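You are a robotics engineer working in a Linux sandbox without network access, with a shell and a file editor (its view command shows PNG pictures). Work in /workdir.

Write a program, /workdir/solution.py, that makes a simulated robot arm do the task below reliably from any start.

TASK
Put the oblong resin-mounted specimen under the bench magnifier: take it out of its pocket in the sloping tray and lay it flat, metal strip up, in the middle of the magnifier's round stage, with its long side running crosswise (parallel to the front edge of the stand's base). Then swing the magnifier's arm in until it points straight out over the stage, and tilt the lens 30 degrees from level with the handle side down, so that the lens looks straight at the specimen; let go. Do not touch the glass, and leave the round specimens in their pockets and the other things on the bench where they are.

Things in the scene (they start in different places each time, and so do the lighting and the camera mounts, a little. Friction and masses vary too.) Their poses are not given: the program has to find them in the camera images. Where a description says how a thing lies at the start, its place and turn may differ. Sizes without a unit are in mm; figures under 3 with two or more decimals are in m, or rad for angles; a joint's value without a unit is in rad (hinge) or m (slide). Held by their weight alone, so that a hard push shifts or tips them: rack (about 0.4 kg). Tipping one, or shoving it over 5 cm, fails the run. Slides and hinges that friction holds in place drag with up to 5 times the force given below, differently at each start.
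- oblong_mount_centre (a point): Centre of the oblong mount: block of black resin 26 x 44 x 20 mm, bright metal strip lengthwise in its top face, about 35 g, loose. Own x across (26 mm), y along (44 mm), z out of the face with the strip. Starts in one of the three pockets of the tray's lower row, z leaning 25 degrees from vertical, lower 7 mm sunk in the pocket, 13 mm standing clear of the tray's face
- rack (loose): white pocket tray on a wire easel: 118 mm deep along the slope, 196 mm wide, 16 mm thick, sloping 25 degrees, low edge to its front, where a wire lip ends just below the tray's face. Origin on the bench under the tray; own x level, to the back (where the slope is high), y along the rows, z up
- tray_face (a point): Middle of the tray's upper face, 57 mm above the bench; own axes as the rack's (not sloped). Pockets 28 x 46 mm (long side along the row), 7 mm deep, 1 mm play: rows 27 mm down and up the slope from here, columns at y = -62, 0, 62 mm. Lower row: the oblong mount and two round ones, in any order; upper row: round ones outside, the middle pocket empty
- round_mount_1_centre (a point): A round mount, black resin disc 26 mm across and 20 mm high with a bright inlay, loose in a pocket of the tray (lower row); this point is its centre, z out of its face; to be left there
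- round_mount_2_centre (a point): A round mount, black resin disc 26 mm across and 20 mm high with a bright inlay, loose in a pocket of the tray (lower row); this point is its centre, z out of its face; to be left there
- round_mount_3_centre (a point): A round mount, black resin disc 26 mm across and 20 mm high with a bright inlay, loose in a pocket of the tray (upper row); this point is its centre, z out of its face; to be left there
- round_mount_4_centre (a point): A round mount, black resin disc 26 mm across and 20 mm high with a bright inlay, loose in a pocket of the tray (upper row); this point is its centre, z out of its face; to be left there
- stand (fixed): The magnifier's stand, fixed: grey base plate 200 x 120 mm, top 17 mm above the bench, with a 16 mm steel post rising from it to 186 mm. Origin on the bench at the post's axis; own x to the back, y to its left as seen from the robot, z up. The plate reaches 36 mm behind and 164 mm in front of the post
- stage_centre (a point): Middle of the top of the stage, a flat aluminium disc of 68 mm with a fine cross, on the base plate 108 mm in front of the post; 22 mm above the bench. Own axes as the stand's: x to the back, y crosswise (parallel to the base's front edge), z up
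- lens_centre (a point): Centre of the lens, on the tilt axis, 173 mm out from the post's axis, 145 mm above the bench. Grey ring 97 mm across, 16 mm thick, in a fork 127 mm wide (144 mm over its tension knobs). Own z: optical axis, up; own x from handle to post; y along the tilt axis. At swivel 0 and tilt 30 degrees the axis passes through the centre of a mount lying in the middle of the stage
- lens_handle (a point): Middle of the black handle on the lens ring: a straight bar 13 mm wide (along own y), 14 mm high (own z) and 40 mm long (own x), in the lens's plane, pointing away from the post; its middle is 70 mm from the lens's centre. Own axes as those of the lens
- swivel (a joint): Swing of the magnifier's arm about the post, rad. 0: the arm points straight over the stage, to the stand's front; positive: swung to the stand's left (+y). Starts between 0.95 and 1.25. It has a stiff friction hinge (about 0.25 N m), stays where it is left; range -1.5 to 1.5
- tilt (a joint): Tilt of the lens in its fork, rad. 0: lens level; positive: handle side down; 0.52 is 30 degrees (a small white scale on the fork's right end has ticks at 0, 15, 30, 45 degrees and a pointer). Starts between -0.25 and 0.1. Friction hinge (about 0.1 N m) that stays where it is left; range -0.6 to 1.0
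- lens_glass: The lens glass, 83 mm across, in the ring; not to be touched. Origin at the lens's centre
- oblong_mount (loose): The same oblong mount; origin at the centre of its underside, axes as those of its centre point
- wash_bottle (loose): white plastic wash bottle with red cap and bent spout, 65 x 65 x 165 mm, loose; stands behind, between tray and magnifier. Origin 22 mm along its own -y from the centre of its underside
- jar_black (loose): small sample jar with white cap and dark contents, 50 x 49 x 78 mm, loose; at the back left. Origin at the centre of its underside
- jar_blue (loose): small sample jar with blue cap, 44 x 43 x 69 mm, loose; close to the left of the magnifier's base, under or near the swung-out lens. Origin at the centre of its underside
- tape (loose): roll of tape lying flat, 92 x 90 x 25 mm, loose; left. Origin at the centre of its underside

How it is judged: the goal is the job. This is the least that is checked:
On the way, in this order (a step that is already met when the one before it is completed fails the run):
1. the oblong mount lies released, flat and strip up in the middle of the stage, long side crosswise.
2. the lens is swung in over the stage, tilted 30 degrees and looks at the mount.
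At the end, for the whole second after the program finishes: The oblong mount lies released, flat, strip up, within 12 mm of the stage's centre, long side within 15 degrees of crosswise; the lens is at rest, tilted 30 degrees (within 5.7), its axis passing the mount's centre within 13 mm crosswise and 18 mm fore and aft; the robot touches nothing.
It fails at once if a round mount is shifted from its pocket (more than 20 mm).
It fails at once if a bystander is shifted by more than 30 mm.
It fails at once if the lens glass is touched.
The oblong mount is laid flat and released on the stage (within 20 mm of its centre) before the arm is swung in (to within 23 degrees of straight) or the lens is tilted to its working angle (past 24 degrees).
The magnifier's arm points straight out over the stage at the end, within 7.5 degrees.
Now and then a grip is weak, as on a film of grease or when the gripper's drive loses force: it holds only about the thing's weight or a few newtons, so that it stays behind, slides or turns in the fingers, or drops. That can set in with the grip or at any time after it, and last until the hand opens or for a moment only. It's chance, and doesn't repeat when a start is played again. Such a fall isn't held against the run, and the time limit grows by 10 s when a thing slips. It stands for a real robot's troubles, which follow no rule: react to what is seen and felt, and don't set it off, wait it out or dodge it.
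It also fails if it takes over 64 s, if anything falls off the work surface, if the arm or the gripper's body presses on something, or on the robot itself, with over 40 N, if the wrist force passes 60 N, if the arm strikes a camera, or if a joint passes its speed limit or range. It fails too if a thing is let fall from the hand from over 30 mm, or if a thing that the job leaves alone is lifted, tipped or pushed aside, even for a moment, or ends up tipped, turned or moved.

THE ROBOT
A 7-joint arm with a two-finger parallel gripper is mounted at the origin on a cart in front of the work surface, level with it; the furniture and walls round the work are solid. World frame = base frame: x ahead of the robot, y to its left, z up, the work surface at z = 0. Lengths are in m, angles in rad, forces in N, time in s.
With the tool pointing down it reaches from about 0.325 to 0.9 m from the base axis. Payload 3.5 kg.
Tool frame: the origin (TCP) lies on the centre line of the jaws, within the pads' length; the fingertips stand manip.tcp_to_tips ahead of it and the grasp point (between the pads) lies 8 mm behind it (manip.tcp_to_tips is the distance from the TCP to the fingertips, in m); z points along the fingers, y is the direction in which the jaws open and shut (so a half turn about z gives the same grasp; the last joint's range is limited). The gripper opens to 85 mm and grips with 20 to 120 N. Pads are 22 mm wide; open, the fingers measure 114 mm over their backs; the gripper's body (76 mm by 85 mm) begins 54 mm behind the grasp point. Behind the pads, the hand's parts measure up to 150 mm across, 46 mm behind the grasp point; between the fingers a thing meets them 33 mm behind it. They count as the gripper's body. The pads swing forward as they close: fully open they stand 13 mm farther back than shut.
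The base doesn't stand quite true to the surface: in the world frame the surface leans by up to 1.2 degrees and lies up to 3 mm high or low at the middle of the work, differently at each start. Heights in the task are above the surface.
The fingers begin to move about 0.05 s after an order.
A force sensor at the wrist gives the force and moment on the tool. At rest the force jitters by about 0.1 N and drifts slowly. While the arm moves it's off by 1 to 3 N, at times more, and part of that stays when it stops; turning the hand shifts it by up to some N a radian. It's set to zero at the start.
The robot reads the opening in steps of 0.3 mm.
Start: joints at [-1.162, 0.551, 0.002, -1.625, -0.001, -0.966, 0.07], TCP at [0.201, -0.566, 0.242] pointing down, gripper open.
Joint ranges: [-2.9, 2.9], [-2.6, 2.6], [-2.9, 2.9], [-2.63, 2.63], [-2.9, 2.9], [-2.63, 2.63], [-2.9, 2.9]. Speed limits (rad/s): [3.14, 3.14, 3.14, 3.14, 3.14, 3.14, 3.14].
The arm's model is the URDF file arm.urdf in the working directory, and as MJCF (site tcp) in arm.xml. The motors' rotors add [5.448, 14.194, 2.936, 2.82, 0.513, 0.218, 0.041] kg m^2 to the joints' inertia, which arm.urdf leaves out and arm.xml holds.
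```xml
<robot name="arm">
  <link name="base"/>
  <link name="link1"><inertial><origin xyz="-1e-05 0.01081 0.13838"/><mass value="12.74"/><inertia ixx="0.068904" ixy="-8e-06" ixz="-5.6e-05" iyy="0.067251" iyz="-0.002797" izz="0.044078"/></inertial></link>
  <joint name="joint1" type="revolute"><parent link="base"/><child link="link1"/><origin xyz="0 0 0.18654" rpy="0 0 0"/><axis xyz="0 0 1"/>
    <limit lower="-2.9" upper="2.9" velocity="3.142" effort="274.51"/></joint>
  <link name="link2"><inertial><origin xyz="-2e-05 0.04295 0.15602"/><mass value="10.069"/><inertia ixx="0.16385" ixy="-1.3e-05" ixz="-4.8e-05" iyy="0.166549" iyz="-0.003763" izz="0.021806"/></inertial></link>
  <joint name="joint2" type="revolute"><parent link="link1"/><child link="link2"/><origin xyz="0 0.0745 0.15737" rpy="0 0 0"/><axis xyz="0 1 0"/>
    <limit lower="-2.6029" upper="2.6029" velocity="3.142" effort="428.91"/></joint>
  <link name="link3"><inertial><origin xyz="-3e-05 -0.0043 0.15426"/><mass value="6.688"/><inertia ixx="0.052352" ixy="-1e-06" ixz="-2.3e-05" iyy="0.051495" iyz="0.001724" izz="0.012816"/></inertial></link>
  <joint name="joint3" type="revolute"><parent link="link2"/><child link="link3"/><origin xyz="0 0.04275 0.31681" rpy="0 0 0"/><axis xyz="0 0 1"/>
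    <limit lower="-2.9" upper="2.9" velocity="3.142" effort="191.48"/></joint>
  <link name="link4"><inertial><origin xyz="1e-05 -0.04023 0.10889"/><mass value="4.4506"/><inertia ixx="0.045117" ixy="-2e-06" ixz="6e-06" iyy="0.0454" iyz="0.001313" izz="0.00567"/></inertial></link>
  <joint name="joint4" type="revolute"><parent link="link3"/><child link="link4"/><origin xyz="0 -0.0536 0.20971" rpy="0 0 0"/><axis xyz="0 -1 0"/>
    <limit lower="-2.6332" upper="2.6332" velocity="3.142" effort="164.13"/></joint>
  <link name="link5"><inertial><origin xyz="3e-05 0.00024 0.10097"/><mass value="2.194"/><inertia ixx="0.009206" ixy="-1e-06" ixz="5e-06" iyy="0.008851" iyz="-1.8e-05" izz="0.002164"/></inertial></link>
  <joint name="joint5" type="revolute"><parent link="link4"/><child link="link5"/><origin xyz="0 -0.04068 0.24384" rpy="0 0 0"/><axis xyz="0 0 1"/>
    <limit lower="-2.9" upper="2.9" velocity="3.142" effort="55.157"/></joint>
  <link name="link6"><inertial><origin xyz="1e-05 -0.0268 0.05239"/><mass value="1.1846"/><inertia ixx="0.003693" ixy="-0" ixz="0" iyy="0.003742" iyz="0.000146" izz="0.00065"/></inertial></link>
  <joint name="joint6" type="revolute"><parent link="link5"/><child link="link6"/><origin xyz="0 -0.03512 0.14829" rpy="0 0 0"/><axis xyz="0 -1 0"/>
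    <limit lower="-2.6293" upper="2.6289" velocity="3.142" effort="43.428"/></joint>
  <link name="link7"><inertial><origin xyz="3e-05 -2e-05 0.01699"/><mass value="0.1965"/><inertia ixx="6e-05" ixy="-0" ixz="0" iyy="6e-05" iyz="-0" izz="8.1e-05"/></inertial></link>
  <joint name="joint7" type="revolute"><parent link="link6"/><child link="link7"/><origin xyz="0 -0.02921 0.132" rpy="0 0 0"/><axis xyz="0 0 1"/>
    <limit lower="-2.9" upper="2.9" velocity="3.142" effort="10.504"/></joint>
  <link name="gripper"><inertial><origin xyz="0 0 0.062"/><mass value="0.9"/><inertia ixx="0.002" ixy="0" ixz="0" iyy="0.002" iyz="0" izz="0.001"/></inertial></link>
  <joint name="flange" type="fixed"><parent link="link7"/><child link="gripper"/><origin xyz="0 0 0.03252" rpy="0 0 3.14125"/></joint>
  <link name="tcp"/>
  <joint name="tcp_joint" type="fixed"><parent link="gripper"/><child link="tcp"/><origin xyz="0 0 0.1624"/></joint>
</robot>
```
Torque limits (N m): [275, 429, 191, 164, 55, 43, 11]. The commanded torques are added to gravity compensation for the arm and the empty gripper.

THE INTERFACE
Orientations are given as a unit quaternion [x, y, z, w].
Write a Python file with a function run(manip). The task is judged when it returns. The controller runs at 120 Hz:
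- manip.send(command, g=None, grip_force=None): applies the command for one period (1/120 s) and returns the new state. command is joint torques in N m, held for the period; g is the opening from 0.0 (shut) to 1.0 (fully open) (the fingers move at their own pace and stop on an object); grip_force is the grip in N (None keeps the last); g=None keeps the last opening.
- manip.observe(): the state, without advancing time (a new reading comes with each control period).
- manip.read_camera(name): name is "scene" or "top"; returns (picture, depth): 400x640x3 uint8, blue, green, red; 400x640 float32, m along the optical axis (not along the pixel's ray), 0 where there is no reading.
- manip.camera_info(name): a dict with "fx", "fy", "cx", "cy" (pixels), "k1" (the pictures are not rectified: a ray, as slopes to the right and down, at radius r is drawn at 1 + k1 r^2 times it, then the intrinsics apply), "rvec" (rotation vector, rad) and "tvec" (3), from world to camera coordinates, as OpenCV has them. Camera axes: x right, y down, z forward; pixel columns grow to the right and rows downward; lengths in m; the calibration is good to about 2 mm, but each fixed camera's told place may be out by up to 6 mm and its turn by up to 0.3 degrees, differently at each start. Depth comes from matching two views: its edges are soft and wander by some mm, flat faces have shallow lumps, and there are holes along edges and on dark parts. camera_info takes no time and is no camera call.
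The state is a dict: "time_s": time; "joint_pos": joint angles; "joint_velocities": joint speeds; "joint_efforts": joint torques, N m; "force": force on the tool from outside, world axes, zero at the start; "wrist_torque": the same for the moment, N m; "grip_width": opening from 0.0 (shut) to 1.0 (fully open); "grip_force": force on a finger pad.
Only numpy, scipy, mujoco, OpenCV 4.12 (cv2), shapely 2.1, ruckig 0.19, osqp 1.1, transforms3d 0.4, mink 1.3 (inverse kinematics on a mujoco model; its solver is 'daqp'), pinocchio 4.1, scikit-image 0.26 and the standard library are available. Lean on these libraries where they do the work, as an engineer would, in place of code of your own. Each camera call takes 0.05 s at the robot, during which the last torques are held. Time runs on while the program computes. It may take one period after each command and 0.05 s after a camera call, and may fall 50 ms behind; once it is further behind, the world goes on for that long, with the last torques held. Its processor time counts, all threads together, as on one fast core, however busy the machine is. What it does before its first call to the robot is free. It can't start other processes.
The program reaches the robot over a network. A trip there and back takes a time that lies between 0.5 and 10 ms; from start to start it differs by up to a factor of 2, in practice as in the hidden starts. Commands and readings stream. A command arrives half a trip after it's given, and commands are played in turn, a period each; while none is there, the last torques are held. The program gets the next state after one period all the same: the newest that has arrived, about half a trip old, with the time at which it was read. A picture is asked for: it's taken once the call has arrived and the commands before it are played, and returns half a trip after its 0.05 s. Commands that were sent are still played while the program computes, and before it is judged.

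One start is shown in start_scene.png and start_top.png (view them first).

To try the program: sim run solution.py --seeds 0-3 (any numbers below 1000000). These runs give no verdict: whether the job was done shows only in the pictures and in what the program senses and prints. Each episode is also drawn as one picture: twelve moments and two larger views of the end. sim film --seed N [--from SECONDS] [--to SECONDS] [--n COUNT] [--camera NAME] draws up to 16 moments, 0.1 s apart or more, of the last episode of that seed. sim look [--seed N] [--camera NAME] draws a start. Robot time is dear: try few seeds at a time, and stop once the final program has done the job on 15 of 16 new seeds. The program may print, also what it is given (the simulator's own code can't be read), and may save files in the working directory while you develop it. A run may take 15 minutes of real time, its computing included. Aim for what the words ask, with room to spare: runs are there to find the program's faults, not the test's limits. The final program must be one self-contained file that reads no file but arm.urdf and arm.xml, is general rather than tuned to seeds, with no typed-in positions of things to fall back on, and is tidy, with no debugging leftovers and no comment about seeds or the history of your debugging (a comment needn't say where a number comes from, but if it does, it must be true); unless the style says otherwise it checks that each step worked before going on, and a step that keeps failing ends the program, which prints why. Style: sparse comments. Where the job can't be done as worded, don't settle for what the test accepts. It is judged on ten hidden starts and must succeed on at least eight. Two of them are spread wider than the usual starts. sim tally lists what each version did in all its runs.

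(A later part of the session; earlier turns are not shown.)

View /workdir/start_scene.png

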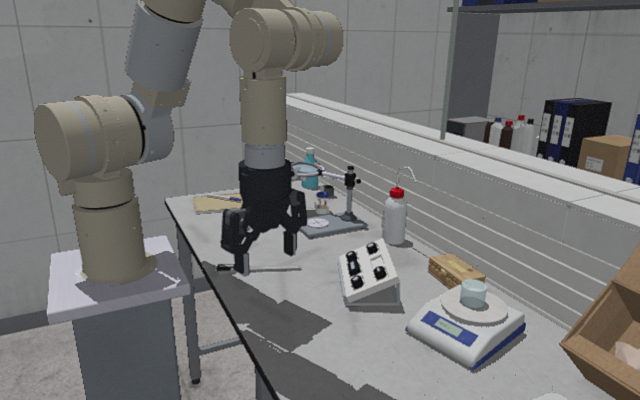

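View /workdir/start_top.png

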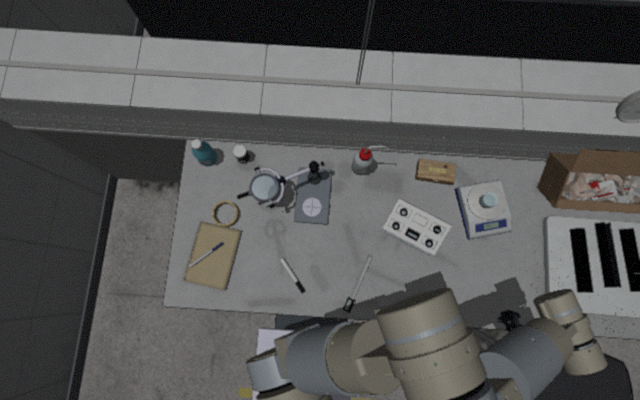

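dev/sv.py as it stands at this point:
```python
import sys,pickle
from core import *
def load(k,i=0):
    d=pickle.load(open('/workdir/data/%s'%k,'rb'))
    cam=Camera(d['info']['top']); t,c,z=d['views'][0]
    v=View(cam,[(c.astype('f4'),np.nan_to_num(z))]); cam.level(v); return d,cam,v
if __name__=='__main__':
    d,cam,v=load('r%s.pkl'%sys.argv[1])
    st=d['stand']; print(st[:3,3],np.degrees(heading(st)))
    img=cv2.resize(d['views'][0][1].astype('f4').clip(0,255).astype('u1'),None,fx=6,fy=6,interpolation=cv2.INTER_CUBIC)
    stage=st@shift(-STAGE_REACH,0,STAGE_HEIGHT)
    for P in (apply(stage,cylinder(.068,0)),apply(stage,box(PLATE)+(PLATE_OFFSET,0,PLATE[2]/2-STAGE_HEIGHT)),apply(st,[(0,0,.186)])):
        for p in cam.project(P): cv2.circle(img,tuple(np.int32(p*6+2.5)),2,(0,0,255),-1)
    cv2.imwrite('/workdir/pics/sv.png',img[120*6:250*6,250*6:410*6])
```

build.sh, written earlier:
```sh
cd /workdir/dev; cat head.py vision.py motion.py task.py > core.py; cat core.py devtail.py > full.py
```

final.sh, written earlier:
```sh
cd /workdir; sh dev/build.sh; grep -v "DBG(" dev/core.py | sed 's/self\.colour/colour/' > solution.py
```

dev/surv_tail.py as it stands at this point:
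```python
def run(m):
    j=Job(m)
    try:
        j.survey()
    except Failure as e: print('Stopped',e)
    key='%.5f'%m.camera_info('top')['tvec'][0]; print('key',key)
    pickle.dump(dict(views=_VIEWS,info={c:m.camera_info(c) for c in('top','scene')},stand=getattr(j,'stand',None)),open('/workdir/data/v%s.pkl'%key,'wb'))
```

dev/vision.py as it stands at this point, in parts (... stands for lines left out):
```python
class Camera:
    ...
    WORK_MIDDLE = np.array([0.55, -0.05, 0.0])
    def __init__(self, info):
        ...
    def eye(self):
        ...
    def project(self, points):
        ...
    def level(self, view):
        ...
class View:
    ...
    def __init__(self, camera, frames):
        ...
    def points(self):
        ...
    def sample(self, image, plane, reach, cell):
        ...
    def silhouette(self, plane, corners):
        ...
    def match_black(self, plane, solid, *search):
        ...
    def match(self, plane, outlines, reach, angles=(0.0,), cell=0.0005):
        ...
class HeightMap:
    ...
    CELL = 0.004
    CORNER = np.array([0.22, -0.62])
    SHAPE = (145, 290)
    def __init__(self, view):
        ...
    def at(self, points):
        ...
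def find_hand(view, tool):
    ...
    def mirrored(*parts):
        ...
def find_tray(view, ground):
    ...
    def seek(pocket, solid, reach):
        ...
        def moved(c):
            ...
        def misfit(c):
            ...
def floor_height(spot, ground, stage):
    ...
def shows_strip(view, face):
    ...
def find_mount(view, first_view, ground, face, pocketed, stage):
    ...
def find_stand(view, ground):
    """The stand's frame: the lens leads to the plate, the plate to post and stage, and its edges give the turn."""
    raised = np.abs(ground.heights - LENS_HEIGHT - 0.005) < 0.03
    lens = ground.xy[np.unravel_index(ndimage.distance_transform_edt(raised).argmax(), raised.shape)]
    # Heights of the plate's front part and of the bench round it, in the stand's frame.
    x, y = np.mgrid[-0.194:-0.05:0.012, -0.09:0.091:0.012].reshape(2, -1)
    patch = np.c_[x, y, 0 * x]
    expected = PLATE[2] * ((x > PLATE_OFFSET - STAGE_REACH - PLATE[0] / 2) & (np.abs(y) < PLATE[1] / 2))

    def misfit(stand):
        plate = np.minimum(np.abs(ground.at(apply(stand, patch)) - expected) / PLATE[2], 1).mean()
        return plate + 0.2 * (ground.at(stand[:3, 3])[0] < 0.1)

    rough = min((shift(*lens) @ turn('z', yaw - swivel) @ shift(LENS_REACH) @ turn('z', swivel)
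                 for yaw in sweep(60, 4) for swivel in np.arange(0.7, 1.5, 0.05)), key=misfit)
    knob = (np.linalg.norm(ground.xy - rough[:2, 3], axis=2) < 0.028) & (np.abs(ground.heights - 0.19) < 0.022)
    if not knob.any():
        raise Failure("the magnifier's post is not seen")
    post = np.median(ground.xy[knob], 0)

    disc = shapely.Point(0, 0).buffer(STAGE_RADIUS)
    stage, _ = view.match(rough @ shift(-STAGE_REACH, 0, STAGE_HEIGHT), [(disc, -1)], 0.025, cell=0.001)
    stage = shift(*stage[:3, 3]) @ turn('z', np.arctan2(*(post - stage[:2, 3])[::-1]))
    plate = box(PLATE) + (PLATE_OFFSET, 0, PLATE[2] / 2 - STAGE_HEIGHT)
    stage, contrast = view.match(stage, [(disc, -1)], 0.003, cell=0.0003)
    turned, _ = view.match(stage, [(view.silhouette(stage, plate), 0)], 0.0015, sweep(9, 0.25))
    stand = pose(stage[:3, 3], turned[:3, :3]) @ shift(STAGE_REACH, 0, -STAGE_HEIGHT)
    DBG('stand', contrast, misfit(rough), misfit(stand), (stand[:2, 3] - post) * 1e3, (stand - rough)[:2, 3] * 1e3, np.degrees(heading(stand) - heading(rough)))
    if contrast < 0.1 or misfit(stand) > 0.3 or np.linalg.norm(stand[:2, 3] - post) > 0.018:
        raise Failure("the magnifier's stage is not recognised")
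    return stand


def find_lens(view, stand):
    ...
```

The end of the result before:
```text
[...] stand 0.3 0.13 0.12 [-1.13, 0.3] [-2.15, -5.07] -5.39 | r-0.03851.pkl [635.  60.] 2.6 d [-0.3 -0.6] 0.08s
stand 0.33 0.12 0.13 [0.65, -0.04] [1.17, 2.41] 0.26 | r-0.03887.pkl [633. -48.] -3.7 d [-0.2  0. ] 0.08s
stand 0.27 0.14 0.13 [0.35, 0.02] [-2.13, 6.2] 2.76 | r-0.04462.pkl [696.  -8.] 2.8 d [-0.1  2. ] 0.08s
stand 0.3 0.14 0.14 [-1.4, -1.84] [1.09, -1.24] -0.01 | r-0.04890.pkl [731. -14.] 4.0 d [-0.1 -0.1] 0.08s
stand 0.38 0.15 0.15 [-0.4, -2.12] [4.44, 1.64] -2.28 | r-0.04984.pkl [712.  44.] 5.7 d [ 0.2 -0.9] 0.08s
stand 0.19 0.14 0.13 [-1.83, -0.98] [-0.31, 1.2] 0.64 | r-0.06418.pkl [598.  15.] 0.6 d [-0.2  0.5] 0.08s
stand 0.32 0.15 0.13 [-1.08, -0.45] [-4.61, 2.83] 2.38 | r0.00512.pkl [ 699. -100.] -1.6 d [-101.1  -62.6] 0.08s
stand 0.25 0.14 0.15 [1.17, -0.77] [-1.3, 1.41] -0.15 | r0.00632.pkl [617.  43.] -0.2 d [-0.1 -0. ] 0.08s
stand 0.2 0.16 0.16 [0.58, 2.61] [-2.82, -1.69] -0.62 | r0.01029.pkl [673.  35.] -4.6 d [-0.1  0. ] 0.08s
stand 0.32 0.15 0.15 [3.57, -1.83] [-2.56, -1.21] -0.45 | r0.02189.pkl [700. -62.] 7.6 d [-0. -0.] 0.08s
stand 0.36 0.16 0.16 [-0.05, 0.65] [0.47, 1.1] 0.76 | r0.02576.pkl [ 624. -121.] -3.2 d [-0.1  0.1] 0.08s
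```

```bash
cd /workdir; sed -i '/^START_SWIVEL/d' dev/head.py; sh dev/build.sh; sed -i 's/        j.survey()/        j.survey(); j.calibrate()/' dev/surv_tail.py; cat dev/full.py dev/surv_tail.py > dev/surv.py; sim run dev/surv.py --seeds 300-329 | grep -v "drawn\|peaks\|printed" | awk '/^seed/{printf "\n%s ", $2; next}{$1=""; printf "%s |",$0}'
```

```text

300:  tray 9.109999656677246 [0.26, 0.62, 0.27] [0.61, 0.62, 0.59, 0.62, 0.54] [0.03, -0.1, 0.27, 0.02, -0.22] | stand 0.31 0.13 0.12 [-1.05, 1.36] [-2.83, 1.83] 0.02 | lens 1.18 [3.55, 1.18] 0.0 | hand [-1.9, -0.9, -0.32] 0.4 | -0.02795 |
301:  tray 9.449999809265137 [0.77, 0.35, 0.34] [0.77, 0.76, 0.74, 0.78, 0.66] [0.03, -0.1, -0.22, 0.02, 0.27] | stand 0.32 0.13 0.12 [1.62, -3.82] [-5.23, -3.13] -1.95 | lens 1.16 [-3.16, 1.01] 0.5 | hand [-2.42, -8.08, -0.61] 0.55 | -0.03804 |
302:  tray 9.90999984741211 [0.32, 0.33, 0.81] [0.8, 0.77, 0.81, 0.8, 0.69] [0.3, -0.2, 0.3, -0.2, -0.2] | stand 0.16 0.15 0.15 [-1.35, -2.66] [-1.22, -2.69] -0.48 | lens 1.2 [-9.46, 0.4] 0.0 | hand [7.81, -1.94, 1.1] 0.47 | -0.04121 |
303:  tray 10.779999732971191 [0.29, 0.77, 0.32] [0.75, 0.76, 0.69, 0.74, 0.57] [-0.37, 0.5, -0.13, 0.13, -0.13] | stand 0.29 0.14 0.13 [2.19, -3.08] [-4.77, -3.5] -3.63 | lens 1.18 [0.3, 0.66] 2.5 | hand [6.89, -1.54, 1.03] 0.53 | -0.00333 |
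304:  tray 9.1899995803833 [0.26, 0.56, 0.25] [0.54, 0.56, 0.59, 0.58, 0.47] [-0.07, 0.3, -0.32, -0.08, 0.18] | stand 0.3 0.15 0.15 [-2.99, 1.57] [-1.12, -5.8] -3.17 | lens 1.01 [4.13, 0.54] 1.5 | hand [-1.29, 6.02, -0.08] 0.44 | -0.00303 |
305:  tray 9.289999961853027 [0.36, 0.81, 0.34] [0.8, 0.82, 0.77, 0.78, 0.65] [-0.38, 0.5, -0.13, 0.12, -0.12] | stand 0.3 0.17 0.16 [-4.62, -0.32] [2.75, 8.4] 3.93 | lens 0.96 [-0.91, 1.75] -3.0 | hand [1.81, 5.73, 0.44] 0.47 | -0.02650 |
306:  tray 10.300000190734863 [0.3, 0.66, 0.29] [0.65, 0.66, 0.62, 0.64, 0.51] [-0.38, 0.5, -0.12, 0.13, -0.12] | stand 0.33 0.12 0.12 [-1.57, 0.05] [1.56, 3.03] 1.32 | lens 1.22 [2.28, -2.67] -2.0 | hand [1.85, 1.79, 0.33] 0.42 | -0.05051 |
307:  tray 9.460000038146973 [0.29, 0.31, 0.65] [0.56, 0.56, 0.67, 0.59, 0.6] [-0.22, -0.1, 0.02, 0.27, 0.02] | stand 0.29 0.14 0.14 [2.72, -1.87] [-0.12, -3.18] -2.17 | lens 1.13 [-12.76, 2.08] -1.5 | hand [1.35, 6.6, 0.34] 0.45 | -0.02984 |
308:  tray 9.010000228881836 [0.82, 0.33, 0.34] [0.82, 0.75, 0.76, 0.81, 0.66] [-0.05, 0.2, -0.05, -0.05, -0.05] | stand 0.31 0.18 0.18 [0.23, -1.41] [-3.17, -4.71] -3.45 | lens 0.94 [-9.0, -0.67] -0.5 | hand [-2.6, -1.03, -0.44] 0.55 | -0.04545 |
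309:  tray 9.350000381469727 [0.34, 0.34, 0.81] [0.78, 0.75, 0.8, 0.76, 0.67] [0.25, -0.0, 0.25, -0.25, -0.25] | stand 0.32 0.12 0.12 [-0.18, -0.97] [-1.05, -1.99] -0.97 | lens 1.2 [-4.3, -1.19] -1.5 | hand [9.87, -3.72, 1.2] 0.49 | -0.02075 |
310:  tray 8.930000305175781 [0.3, 0.32, 0.79] [0.76, 0.78, 0.78, 0.76, 0.64] [-0.17, -0.3, 0.07, 0.33, 0.07] | stand 0.35 0.12 0.11 [-1.62, -1.13] [0.87, 5.47] 1.79 | lens 1.15 [-8.32, 3.04] 2.0 | hand [1.14, 0.14, 0.19] 0.56 | 0.03007 |
311:  tray 9.279999732971191 [0.63, 0.26, 0.27] [0.63, 0.63, 0.6, 0.59, 0.54] [0.0, 0.0, 0.0, 0.0, 0.0] | stand 0.27 0.17 0.17 [2.17, 0.84] [-1.07, 2.19] 1.75 | lens 0.97 [2.46, -1.01] 1.5 | hand [6.31, 3.08, 1.0] 0.49 | -0.06581 |
312:  tray 9.729999542236328 [0.33, 0.34, 0.79] [0.77, 0.74, 0.78, 0.77, 0.65] [-0.08, 0.3, 0.18, -0.08, -0.32] | stand 0.29 0.18 0.17 [2.32, 1.33] [6.01, 2.5] 2.45 | lens 0.95 [-7.26, 0.14] 0.0 | hand [-4.7, -3.36, -0.78] 0.5 | -0.00747 |
313:  tray 9.359999656677246 [0.33, 0.8, 0.36] [0.79, 0.8, 0.75, 0.77, 0.64] [-0.27, 0.1, -0.03, 0.23, -0.03] | stand 0.33 0.1 0.1 [-0.3, -4.56] [-2.1, -5.5] -3.21 | lens 1.22 [-16.43, -0.19] -0.0 | hand [3.85, 7.45, 0.79] 0.46 | -0.03820 |
314:  tray 9.3100004196167 [0.33, 0.32, 0.71] [0.73, 0.71, 0.71, 0.72, 0.61] [0.2, 0.2, 0.2, -0.3, -0.3] | stand 0.38 0.22 0.21 [-3.99, 0.24] [-3.22, 5.59] 2.65 | lens 0.95 [5.81, 3.48] 0.0 | hand [-0.39, -0.92, -0.07] 0.42 | -0.01788 |
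315:  tray 8.930000305175781 [0.71, 0.31, 0.31] [0.71, 0.68, 0.69, 0.67, 0.64] [0.3, -0.2, -0.2, -0.2, 0.3] | stand 0.33 0.14 0.15 [-1.88, -0.71] [-0.01, -0.09] -1.11 | lens 1.01 [-8.64, 4.52] 0.0 | hand [-4.86, -3.73, -0.8] 0.39 | -0.03276 |
316:  tray 8.59000015258789 [0.36, 0.38, 0.79] [0.78, 0.8, 0.78, 0.78, 0.71] [0.08, -0.3, 0.32, 0.08, -0.18] | stand 0.34 0.11 0.1 [-2.24, 3.12] [1.89, 1.09] -0.77 | lens 1.19 [-9.61, -0.63] 0.0 | hand [-3.49, 0.9, -0.57] 0.53 | -0.00226 |
317:  tray 9.760000228881836 [0.3, 0.29, 0.65] [0.67, 0.64, 0.65, 0.66, 0.56] [-0.02, 0.1, 0.23, -0.02, -0.28] | stand 0.26 0.17 0.15 [-0.21, 0.62] [1.83, 1.16] -0.96 | lens 1.09 [-11.84, 1.06] -0.0 | hand [0.91, -0.41, 0.12] 0.41 | 0.00284 |
318:  tray 8.970000267028809 [0.26, 0.56, 0.26] [0.6, 0.57, 0.53, 0.56, 0.44] [0.17, 0.3, -0.07, -0.32, -0.08] | stand 0.2 0.14 0.15 [2.85, 1.02] [-0.68, 0.3] -0.02 | lens 1.07 [2.6, 1.15] -0.5 | hand [-4.38, 0.86, -0.69] 0.37 | 0.00926 |
319:  tray 9.789999961853027 [0.33, 0.34, 0.8] [0.81, 0.78, 0.81, 0.79, 0.71] [-0.25, 0.0, 0.25, 0.25, -0.25] | stand 0.36 0.17 0.15 [-1.33, -4.58] [-4.0, -2.67] -0.73 | lens 1.13 [4.1, 0.49] -2.0 | hand [-3.18, 5.12, -0.4] 0.4 | -0.02830 |
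320:  tray 9.1899995803833 [0.35, 0.8, 0.34] [0.8, 0.81, 0.77, 0.78, 0.69] [-0.15, 0.6, -0.15, -0.15, -0.15] | stand 0.34 0.17 0.18 [-1.42, 2.34] [-1.42, 0.55] 3.21 | lens 1.17 [0.02, 2.75] -2.0 | hand [-2.02, 1.33, -0.25] 0.46 | -0.04402 |
321:  tray 8.829999923706055 [0.76, 0.33, 0.33] [0.77, 0.74, 0.75, 0.73, 0.64] [0.2, 0.2, 0.2, -0.3, -0.3] | stand 0.29 0.14 0.13 [-1.56, 2.06] [0.66, -1.47] -2.78 | lens 1.1 [-2.08, 2.53] -2.0 | hand [-3.59, 2.68, -0.52] 0.45 | 0.00478 |
322:  tray 9.550000190734863 [0.31, 0.3, 0.62] [0.65, 0.63, 0.63, 0.64, 0.56] [-0.18, -0.3, 0.08, 0.33, 0.08] | stand 0.28 0.11 0.11 [-1.03, -1.11] [-5.72, 0.14] -1.15 | lens 1.17 [-3.3, 2.1] 0.0 | hand [0.52, -5.26, -0.02] 0.34 | -0.05715 |
323:  tray 9.479999542236328 [0.77, 0.3, 0.31] [0.77, 0.71, 0.72, 0.75, 0.6] [0.02, -0.1, 0.28, 0.02, -0.22] | stand 0.34 0.13 0.12 [1.5, -1.33] [-3.53, -3.0] -1.46 | lens 1.05 [4.12, 1.49] 4.0 | hand [4.0, -5.72, 0.55] 0.52 | -0.00178 |
324:  tray 9.430000305175781 [0.33, 0.8, 0.35] [0.72, 0.8, 0.76, 0.74, 0.62] [-0.05, 0.2, -0.05, -0.05, -0.05] | stand 0.22 0.15 0.14 [0.58, -4.03] [-2.26, -7.35] -2.88 | lens 1.13 [-3.09, -0.11] -1.0 | hand [3.62, 3.4, 0.66] 0.52 | -0.03576 |
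325:  tray 9.210000038146973 [0.29, 0.28, 0.7] [0.69, 0.71, 0.71, 0.7, 0.61] [0.0, 0.0, 0.5, 0.0, -0.5] | stand 0.26 0.14 0.13 [5.59, 2.33] [0.72, 1.31] -2.55 | lens 1.15 [-11.32, 3.53] 0.0 | hand [-0.54, -4.77, -0.22] 0.47 | -0.02474 |
326:  tray 9.5 [0.34, 0.8, 0.34] [0.79, 0.81, 0.76, 0.77, 0.63] [0.2, 0.2, -0.3, -0.3, 0.2] | stand 0.34 0.11 0.12 [-1.04, 2.53] [-2.97, -4.04] -1.92 | lens 1.24 [-9.36, -1.64] 1.5 | hand [1.23, 5.35, 0.23] 0.49 | 0.01101 |
327:  tray 9.420000076293945 [0.77, 0.31, 0.32] [0.78, 0.75, 0.72, 0.76, 0.67] [-0.27, 0.1, -0.03, 0.23, -0.03] | stand 0.32 0.16 0.14 [1.22, -0.53] [-3.45, -4.62] -2.99 | lens 1.07 [-0.97, 1.07] 0.0 | hand [-5.28, -5.72, -1.0] 0.51 | -0.01364 |
328:  tray 8.949999809265137 [0.34, 0.36, 0.81] [0.78, 0.78, 0.81, 0.77, 0.67] [0.35, -0.4, 0.35, -0.15, -0.15] | stand 0.33 0.14 0.14 [2.05, 4.58] [-1.12, -1.66] -1.17 | lens 1.07 [-8.68, 0.84] -1.0 | hand [-4.61, 0.31, -0.76] 0.47 | -0.06455 |
329:  tray 9.609999656677246 [0.28, 0.3, 0.62] [0.59, 0.57, 0.61, 0.57, 0.51] [-0.03, 0.1, 0.23, -0.02, -0.27] | stand 0.28 0.13 0.13 [0.03, -6.08] [2.16, 5.89] 2.21 | lens 1.23 [-4.81, -1.9] 1.0 | hand [-4.37, -4.15, -0.9] 0.31 | -0.05015 | run |
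```

```bash
cd /workdir; cat > dev/mont.py <<'E'
from sv import *
import glob,os
tiles=[]
for f in sorted(glob.glob('/workdir/data/v*.pkl')):
    d,cam,v=load(os.path.basename(f)); stage=d['stand']@shift(-STAGE_REACH,0,STAGE_HEIGHT)
    im=v.sample(d['views'][0][1].astype('f4'),stage,0.075,0.00075).clip(0,255).astype('u1')
    cv2.circle(im,(100,100),int(34/.75)+3,(0,0,255),1); cv2.rectangle(im,(100-80,int(100-56/.75)),(100+80,300),(0,255,0),1)
    tiles.append(im[::-1,::-1])
cv2.imwrite('/workdir/pics/mont.png',np.vstack([np.hstack(tiles[i:i+6]) for i in range(0,30,6)]))
E
python dev/mont.py
```

View /workdir/pics/mont.png

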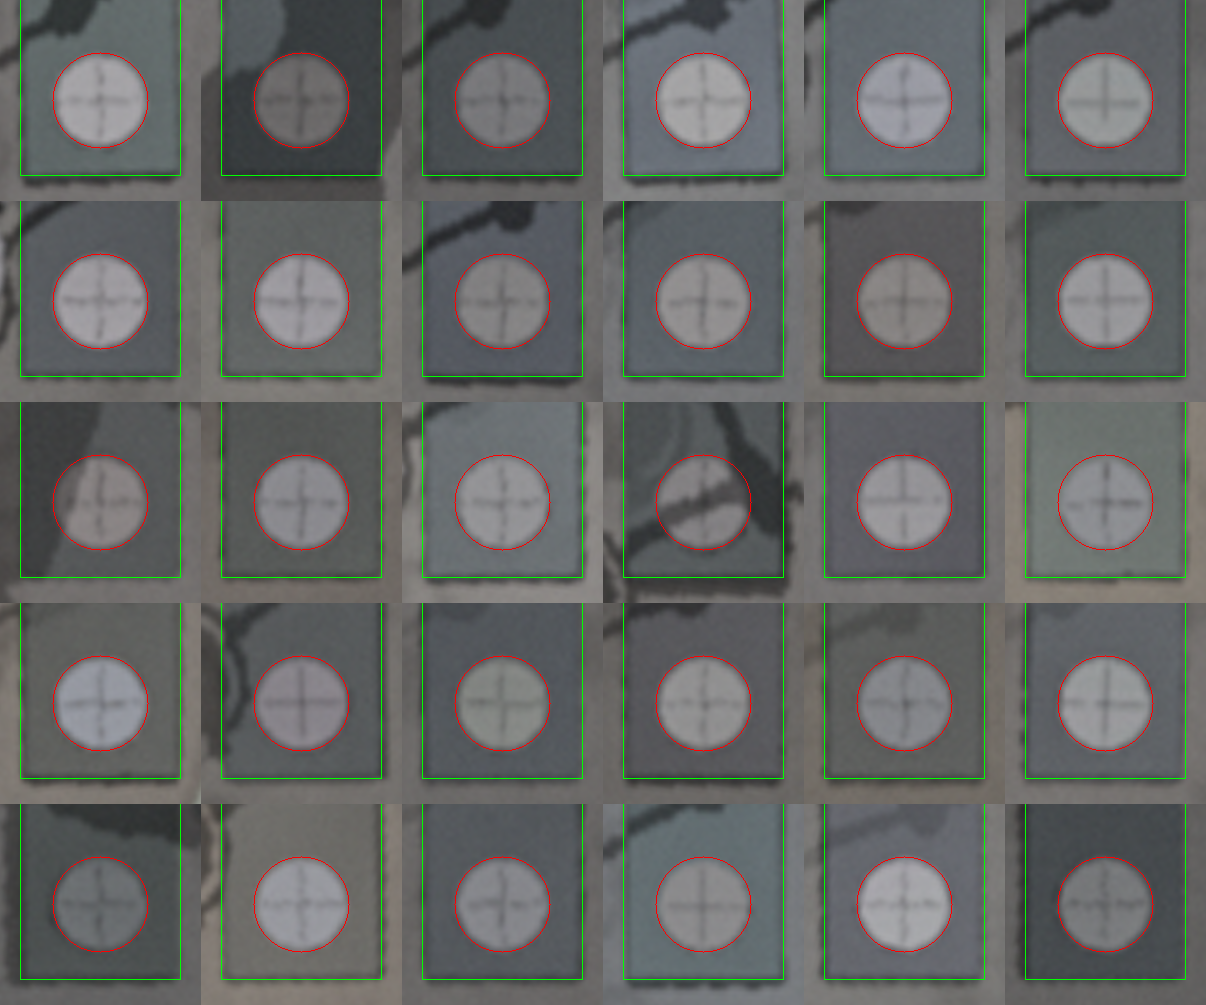

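```bash
cd /workdir; sed -i 's/if contrast < 0.1 or misfit(stand) > 0.3 or/if contrast < 0.08 or misfit(stand) > 0.35 or/' dev/vision.py; sh dev/final.sh; awk 'length>120' solution.py; grep -ci "dbg\|seed" solution.py; sim run solution.py --seeds 203,400-403
```

```text
0
seed 203: ran (35.79 s, 0.53 s of it while the program computed)
  peaks (forces smoothed over 0.04 s; joint_speed as a share of its limit): {'wrist_N': 9.18, 'joint_speed': 0.47}
  printed:
    Mount laid 2.1 mm off centre and 2 degrees off crosswise.
    Lens at swivel 0.1 and tilt 29.7 degrees.
seed 400: ran (35.77 s, 0.51 s of it while the program computed)
  peaks (forces smoothed over 0.04 s; joint_speed as a share of its limit): {'wrist_N': 11.37, 'joint_speed': 0.47}
  printed:
    Mount laid 1.6 mm off centre and 3 degrees off crosswise.
    Lens at swivel 0.1 and tilt 28.0 degrees.
seed 401: ran (35.3 s, 0.49 s of it while the program computed)
  peaks (forces smoothed over 0.04 s; joint_speed as a share of its limit): {'wrist_N': 12.52, 'joint_speed': 0.47}
  printed:
    Mount laid 1.1 mm off centre and 1 degrees off crosswise.
    Lens at swivel -0.3 and tilt 29.6 degrees.
seed 402: ran (35.46 s, 0.47 s of it while the program computed)
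  peaks (forces smoothed over 0.04 s; joint_speed as a share of its limit): {'wrist_N': 8.93, 'joint_speed': 0.47}
  printed:
    Mount laid 1.7 mm off centre and 0 degrees off crosswise.
    Lens at swivel 0.0 and tilt 26.9 degrees.
seed 403: ran (35.79 s, 0.53 s of it while the program computed)
  peaks (forces smoothed over 0.04 s; joint_speed as a share of its limit): {'wrist_N': 10.19, 'joint_speed': 0.47}
  printed:
    Mount laid 0.4 mm off centre and 2 degrees off crosswise.
    Lens at swivel 0.3 and tilt 29.3 degrees.
seed 203 drawn, picture: /workdir/pics/film_112_203.png
seed 400 drawn, picture: /workdir/pics/film_112_400.png
seed 401 drawn, picture: /workdir/pics/film_112_401.png
seed 402 drawn, picture: /workdir/pics/film_112_402.png
seed 403 drawn, picture: /workdir/pics/film_112_403.png
5 run
```

```bash
cd /workdir; sim run solution.py --seeds 404-409 | grep -v "printed"
```

View /workdir/pics/film_112_203.png

```text
seed 404: ran (38.18 s, 0.52 s of it while the program computed)
  peaks (forces smoothed over 0.04 s; joint_speed as a share of its limit): {'wrist_N': 13.08, 'joint_speed': 0.48}
    The grip is weak; taking hold again.
    Mount laid 1.0 mm off centre and 0 degrees off crosswise.
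    Lens at swivel 0.5 and tilt 32.5 degrees.
seed 405: ran (36.53 s, 0.5 s of it while the program computed)
  peaks (forces smoothed over 0.04 s; joint_speed as a share of its limit): {'wrist_N': 8.78, 'joint_speed': 0.47}
    Mount laid 0.2 mm off centre and 2 degrees off crosswise.
    Lens at swivel -0.2 and tilt 26.9 degrees.
seed 406: ran (34.73 s, 0.53 s of it while the program computed)
  peaks (forces smoothed over 0.04 s; joint_speed as a share of its limit): {'wrist_N': 14.08, 'joint_speed': 0.48}
    Mount laid 1.3 mm off centre and 1 degrees off crosswise.
    Lens at swivel -0.4 and tilt 29.3 degrees.
seed 407: ran (36.61 s, 0.58 s of it while the program computed)
  peaks (forces smoothed over 0.04 s; joint_speed as a share of its limit): {'wrist_N': 6.85, 'joint_speed': 0.47}
    Mount laid 1.0 mm off centre and 2 degrees off crosswise.
    Lens at swivel 0.1 and tilt 32.2 degrees.
seed 408: ran (35.46 s, 0.48 s of it while the program computed)
  peaks (forces smoothed over 0.04 s; joint_speed as a share of its limit): {'wrist_N': 9.6, 'joint_speed': 0.48}
    Mount laid 1.4 mm off centre and 2 degrees off crosswise.
    Lens at swivel -0.2 and tilt 27.7 degrees.
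seed 409: ran (36.03 s, 0.46 s of it while the program computed)
  peaks (forces smoothed over 0.04 s; joint_speed as a share of its limit): {'wrist_N': 5.27, 'joint_speed': 0.48}
    Mount laid 0.4 mm off centre and 2 degrees off crosswise.
    Lens at swivel -0.2 and tilt 32.4 degrees.
seed 404 drawn, picture: /workdir/pics/film_118_404.png
seed 405 drawn, picture: /workdir/pics/film_118_405.png
seed 406 drawn, picture: /workdir/pics/film_118_406.png
seed 407 drawn, picture: /workdir/pics/film_118_407.png
seed 408 drawn, picture: /workdir/pics/film_118_408.png
seed 409 drawn, picture: /workdir/pics/film_118_409.png
6 run
```

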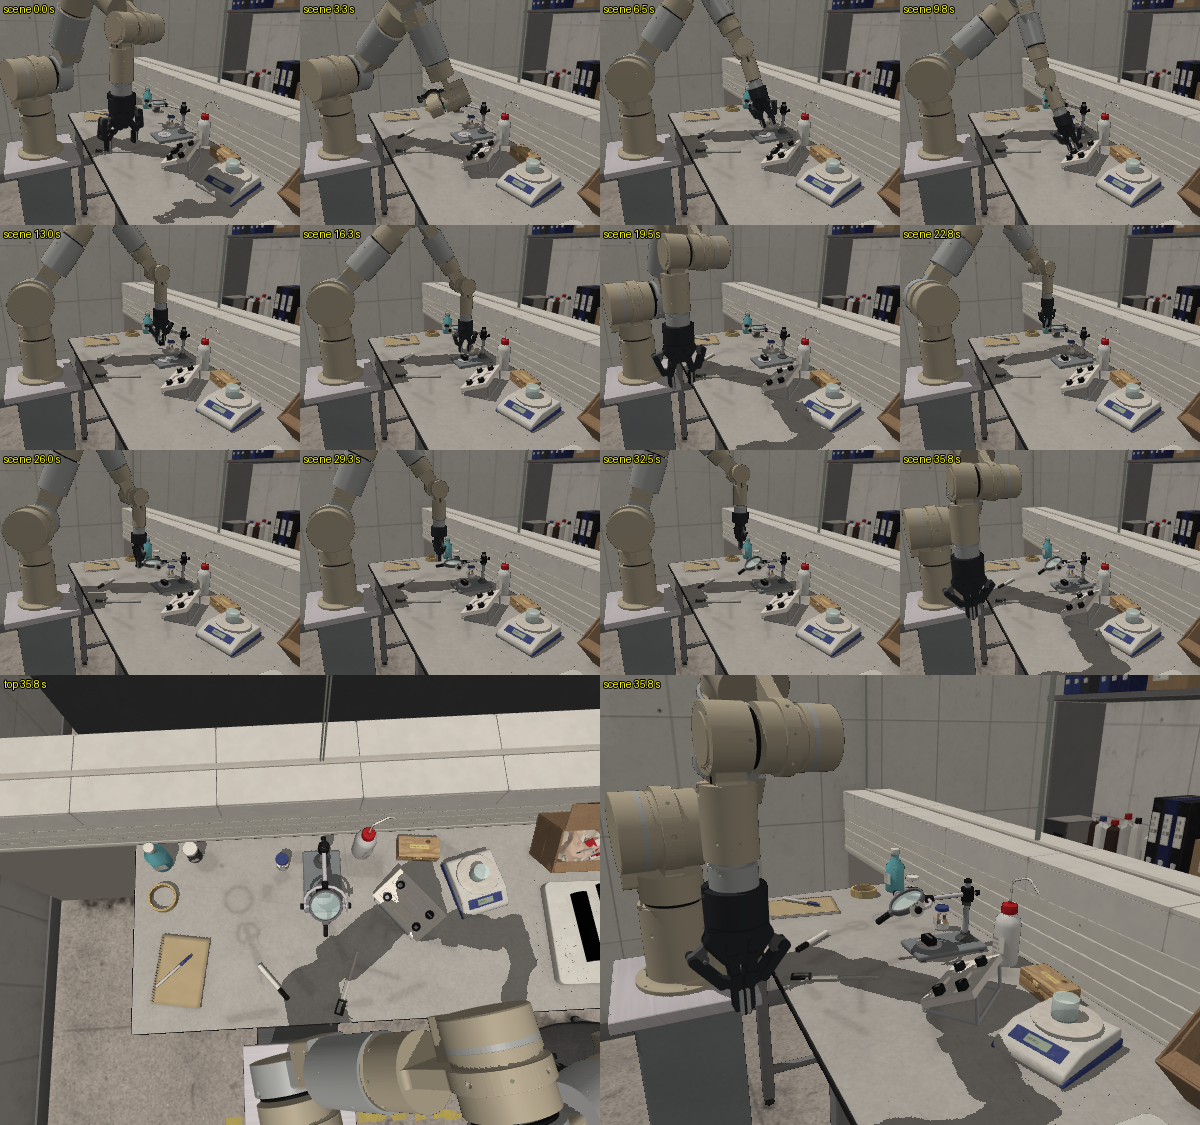

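```bash
cd /workdir; sim run solution.py --seeds 410-415 | grep -v "printed"; python - <<'E'
import cv2,glob,numpy as np
t=[]
for s in range(400,416):
    im=cv2.imread(sorted(glob.glob(f'/workdir/pics/film_*_{s}.png'))[-1])
    a=im[820:1000,200:460]; b=im[840:1020,830:1070]
    x=np.hstack([a,b]); cv2.putText(x,str(s),(3,15),0,.5,(0,255,255),1); t.append(x)
t+= [t[0]*0]*2
cv2.imwrite('/workdir/pics/ends.png',np.vstack([np.hstack(t[i:i+3]) for i in range(0,18,3)]))
E
sim tally | tail -5
```

View /workdir/pics/ends.png

```text
seed 410: ran (35.85 s, 0.46 s of it while the program computed)
  peaks (forces smoothed over 0.04 s; joint_speed as a share of its limit): {'wrist_N': 8.35, 'joint_speed': 0.48}
    Mount laid 0.6 mm off centre and 1 degrees off crosswise.
    Lens at swivel 0.2 and tilt 29.8 degrees.
seed 411: ran (37.53 s, 0.46 s of it while the program computed)
  peaks (forces smoothed over 0.04 s; joint_speed as a share of its limit): {'wrist_N': 14.96, 'joint_speed': 0.48}
    The grip is weak; taking hold again.
    Mount laid 0.4 mm off centre and 0 degrees off crosswise.
    Lens at swivel 0.4 and tilt 28.3 degrees.
seed 412: ran (36.15 s, 0.48 s of it while the program computed)
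  peaks (forces smoothed over 0.04 s; joint_speed as a share of its limit): {'wrist_N': 8.12, 'joint_speed': 0.46}
    Mount laid 0.9 mm off centre and 0 degrees off crosswise.
    Lens at swivel 0.2 and tilt 32.4 degrees.
seed 413: ran (36.14 s, 0.5 s of it while the program computed)
  peaks (forces smoothed over 0.04 s; joint_speed as a share of its limit): {'wrist_N': 10.17, 'joint_speed': 0.47}
    Mount laid 2.2 mm off centre and 1 degrees off crosswise.
    Lens at swivel -0.2 and tilt 32.3 degrees.
seed 414: ran (35.31 s, 0.44 s of it while the program computed)
  peaks (forces smoothed over 0.04 s; joint_speed as a share of its limit): {'wrist_N': 11.82, 'joint_speed': 0.47}
    Mount laid 0.6 mm off centre and 0 degrees off crosswise.
    Lens at swivel 0.2 and tilt 29.9 degrees.
seed 415: ran (37.37 s, 0.53 s of it while the program computed)
  peaks (forces smoothed over 0.04 s; joint_speed as a share of its limit): {'wrist_N': 10.9, 'joint_speed': 0.47}
    The grip is weak; taking hold again.
    Mount laid 1.4 mm off centre and 2 degrees off crosswise.
    Lens at swivel -0.1 and tilt 28.9 degrees.
seed 410 drawn, picture: /workdir/pics/film_124_410.png
seed 411 drawn, picture: /workdir/pics/film_124_411.png
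seed 412 drawn, picture: /workdir/pics/film_124_412.png
seed 413 drawn, picture: /workdir/pics/film_124_413.png
seed 414 drawn, picture: /workdir/pics/film_124_414.png
seed 415 drawn, picture: /workdir/pics/film_124_415.png
6 run
version 21, dev/fe.py: 1 runs, on seeds 25; peak wrist force 21 N, highest fall 0 mm, largest shift of a thing to be left alone 0 mm
version 22, solution.py: 4 runs, on seeds 200-203; peak wrist force 22 N, highest fall 0 mm, largest shift of a thing to be left alone 1 mm
version 23, dev/full.py: 1 runs, on seeds 203; peak wrist force 22 N, highest fall 0 mm, largest shift of a thing to be left alone 1 mm
version 24, dev/surv.py: 30 runs, on seeds 300-329; peak wrist force 2 N, highest fall 0 mm, largest shift of a thing to be left alone 1 mm
version 25, solution.py as it stands: 17 runs, on seeds 203,400-415; peak wrist force 15 N, highest fall 0 mm, largest shift of a thing to be left alone 2 mm
```

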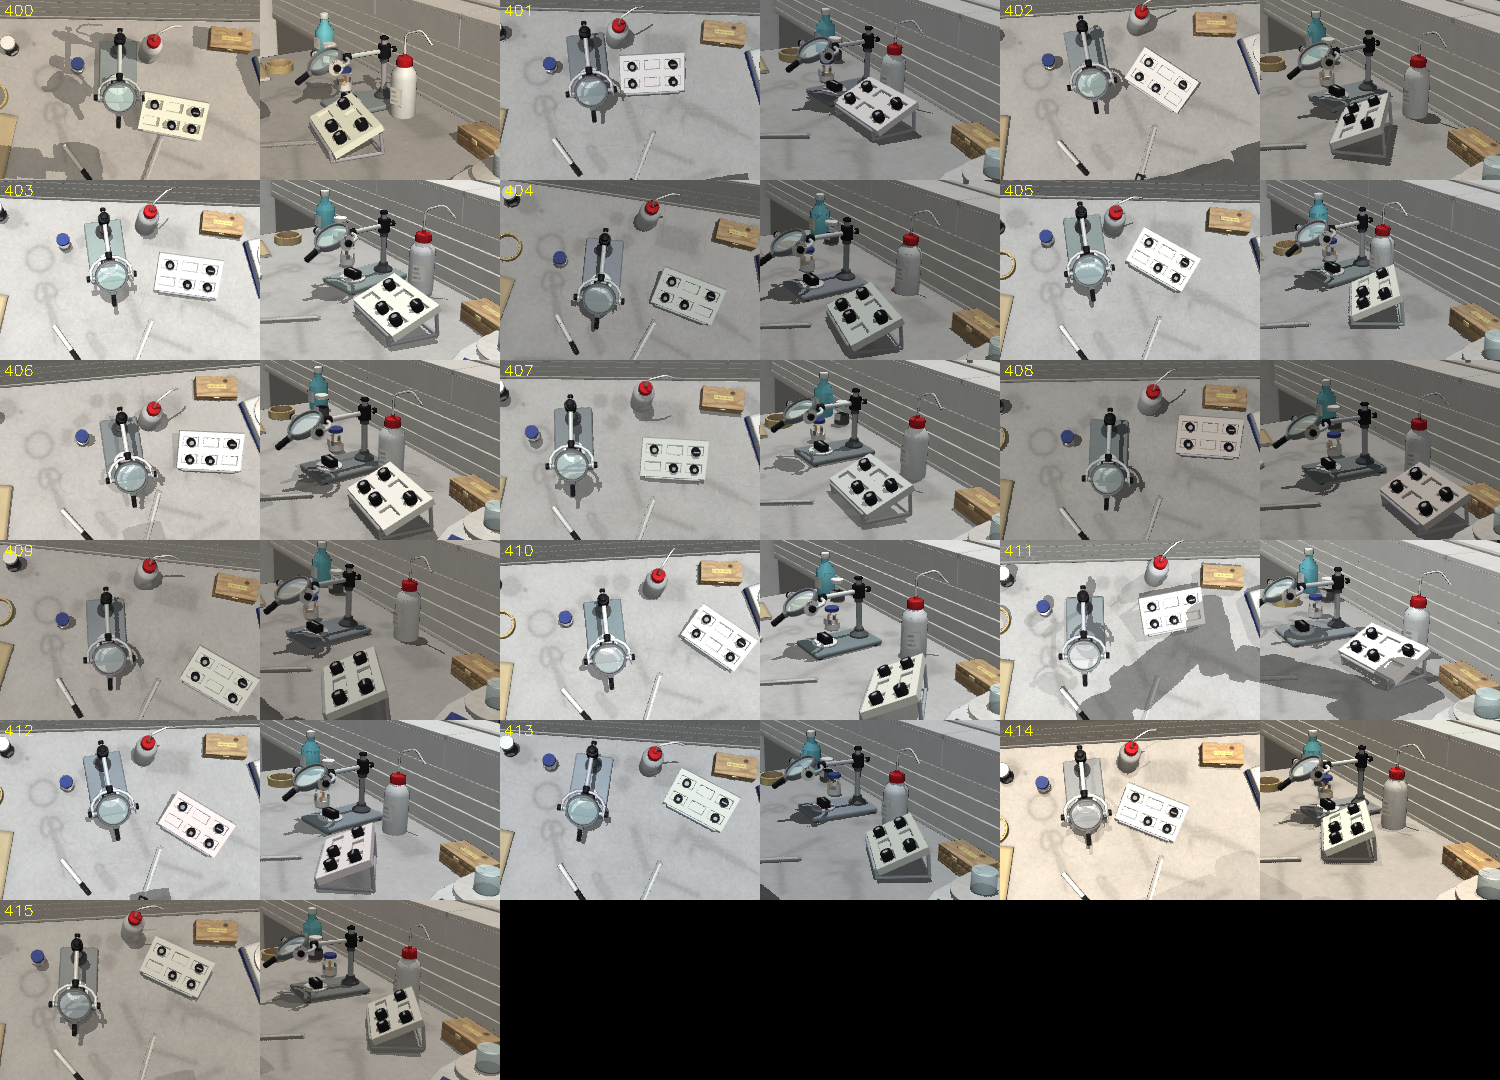

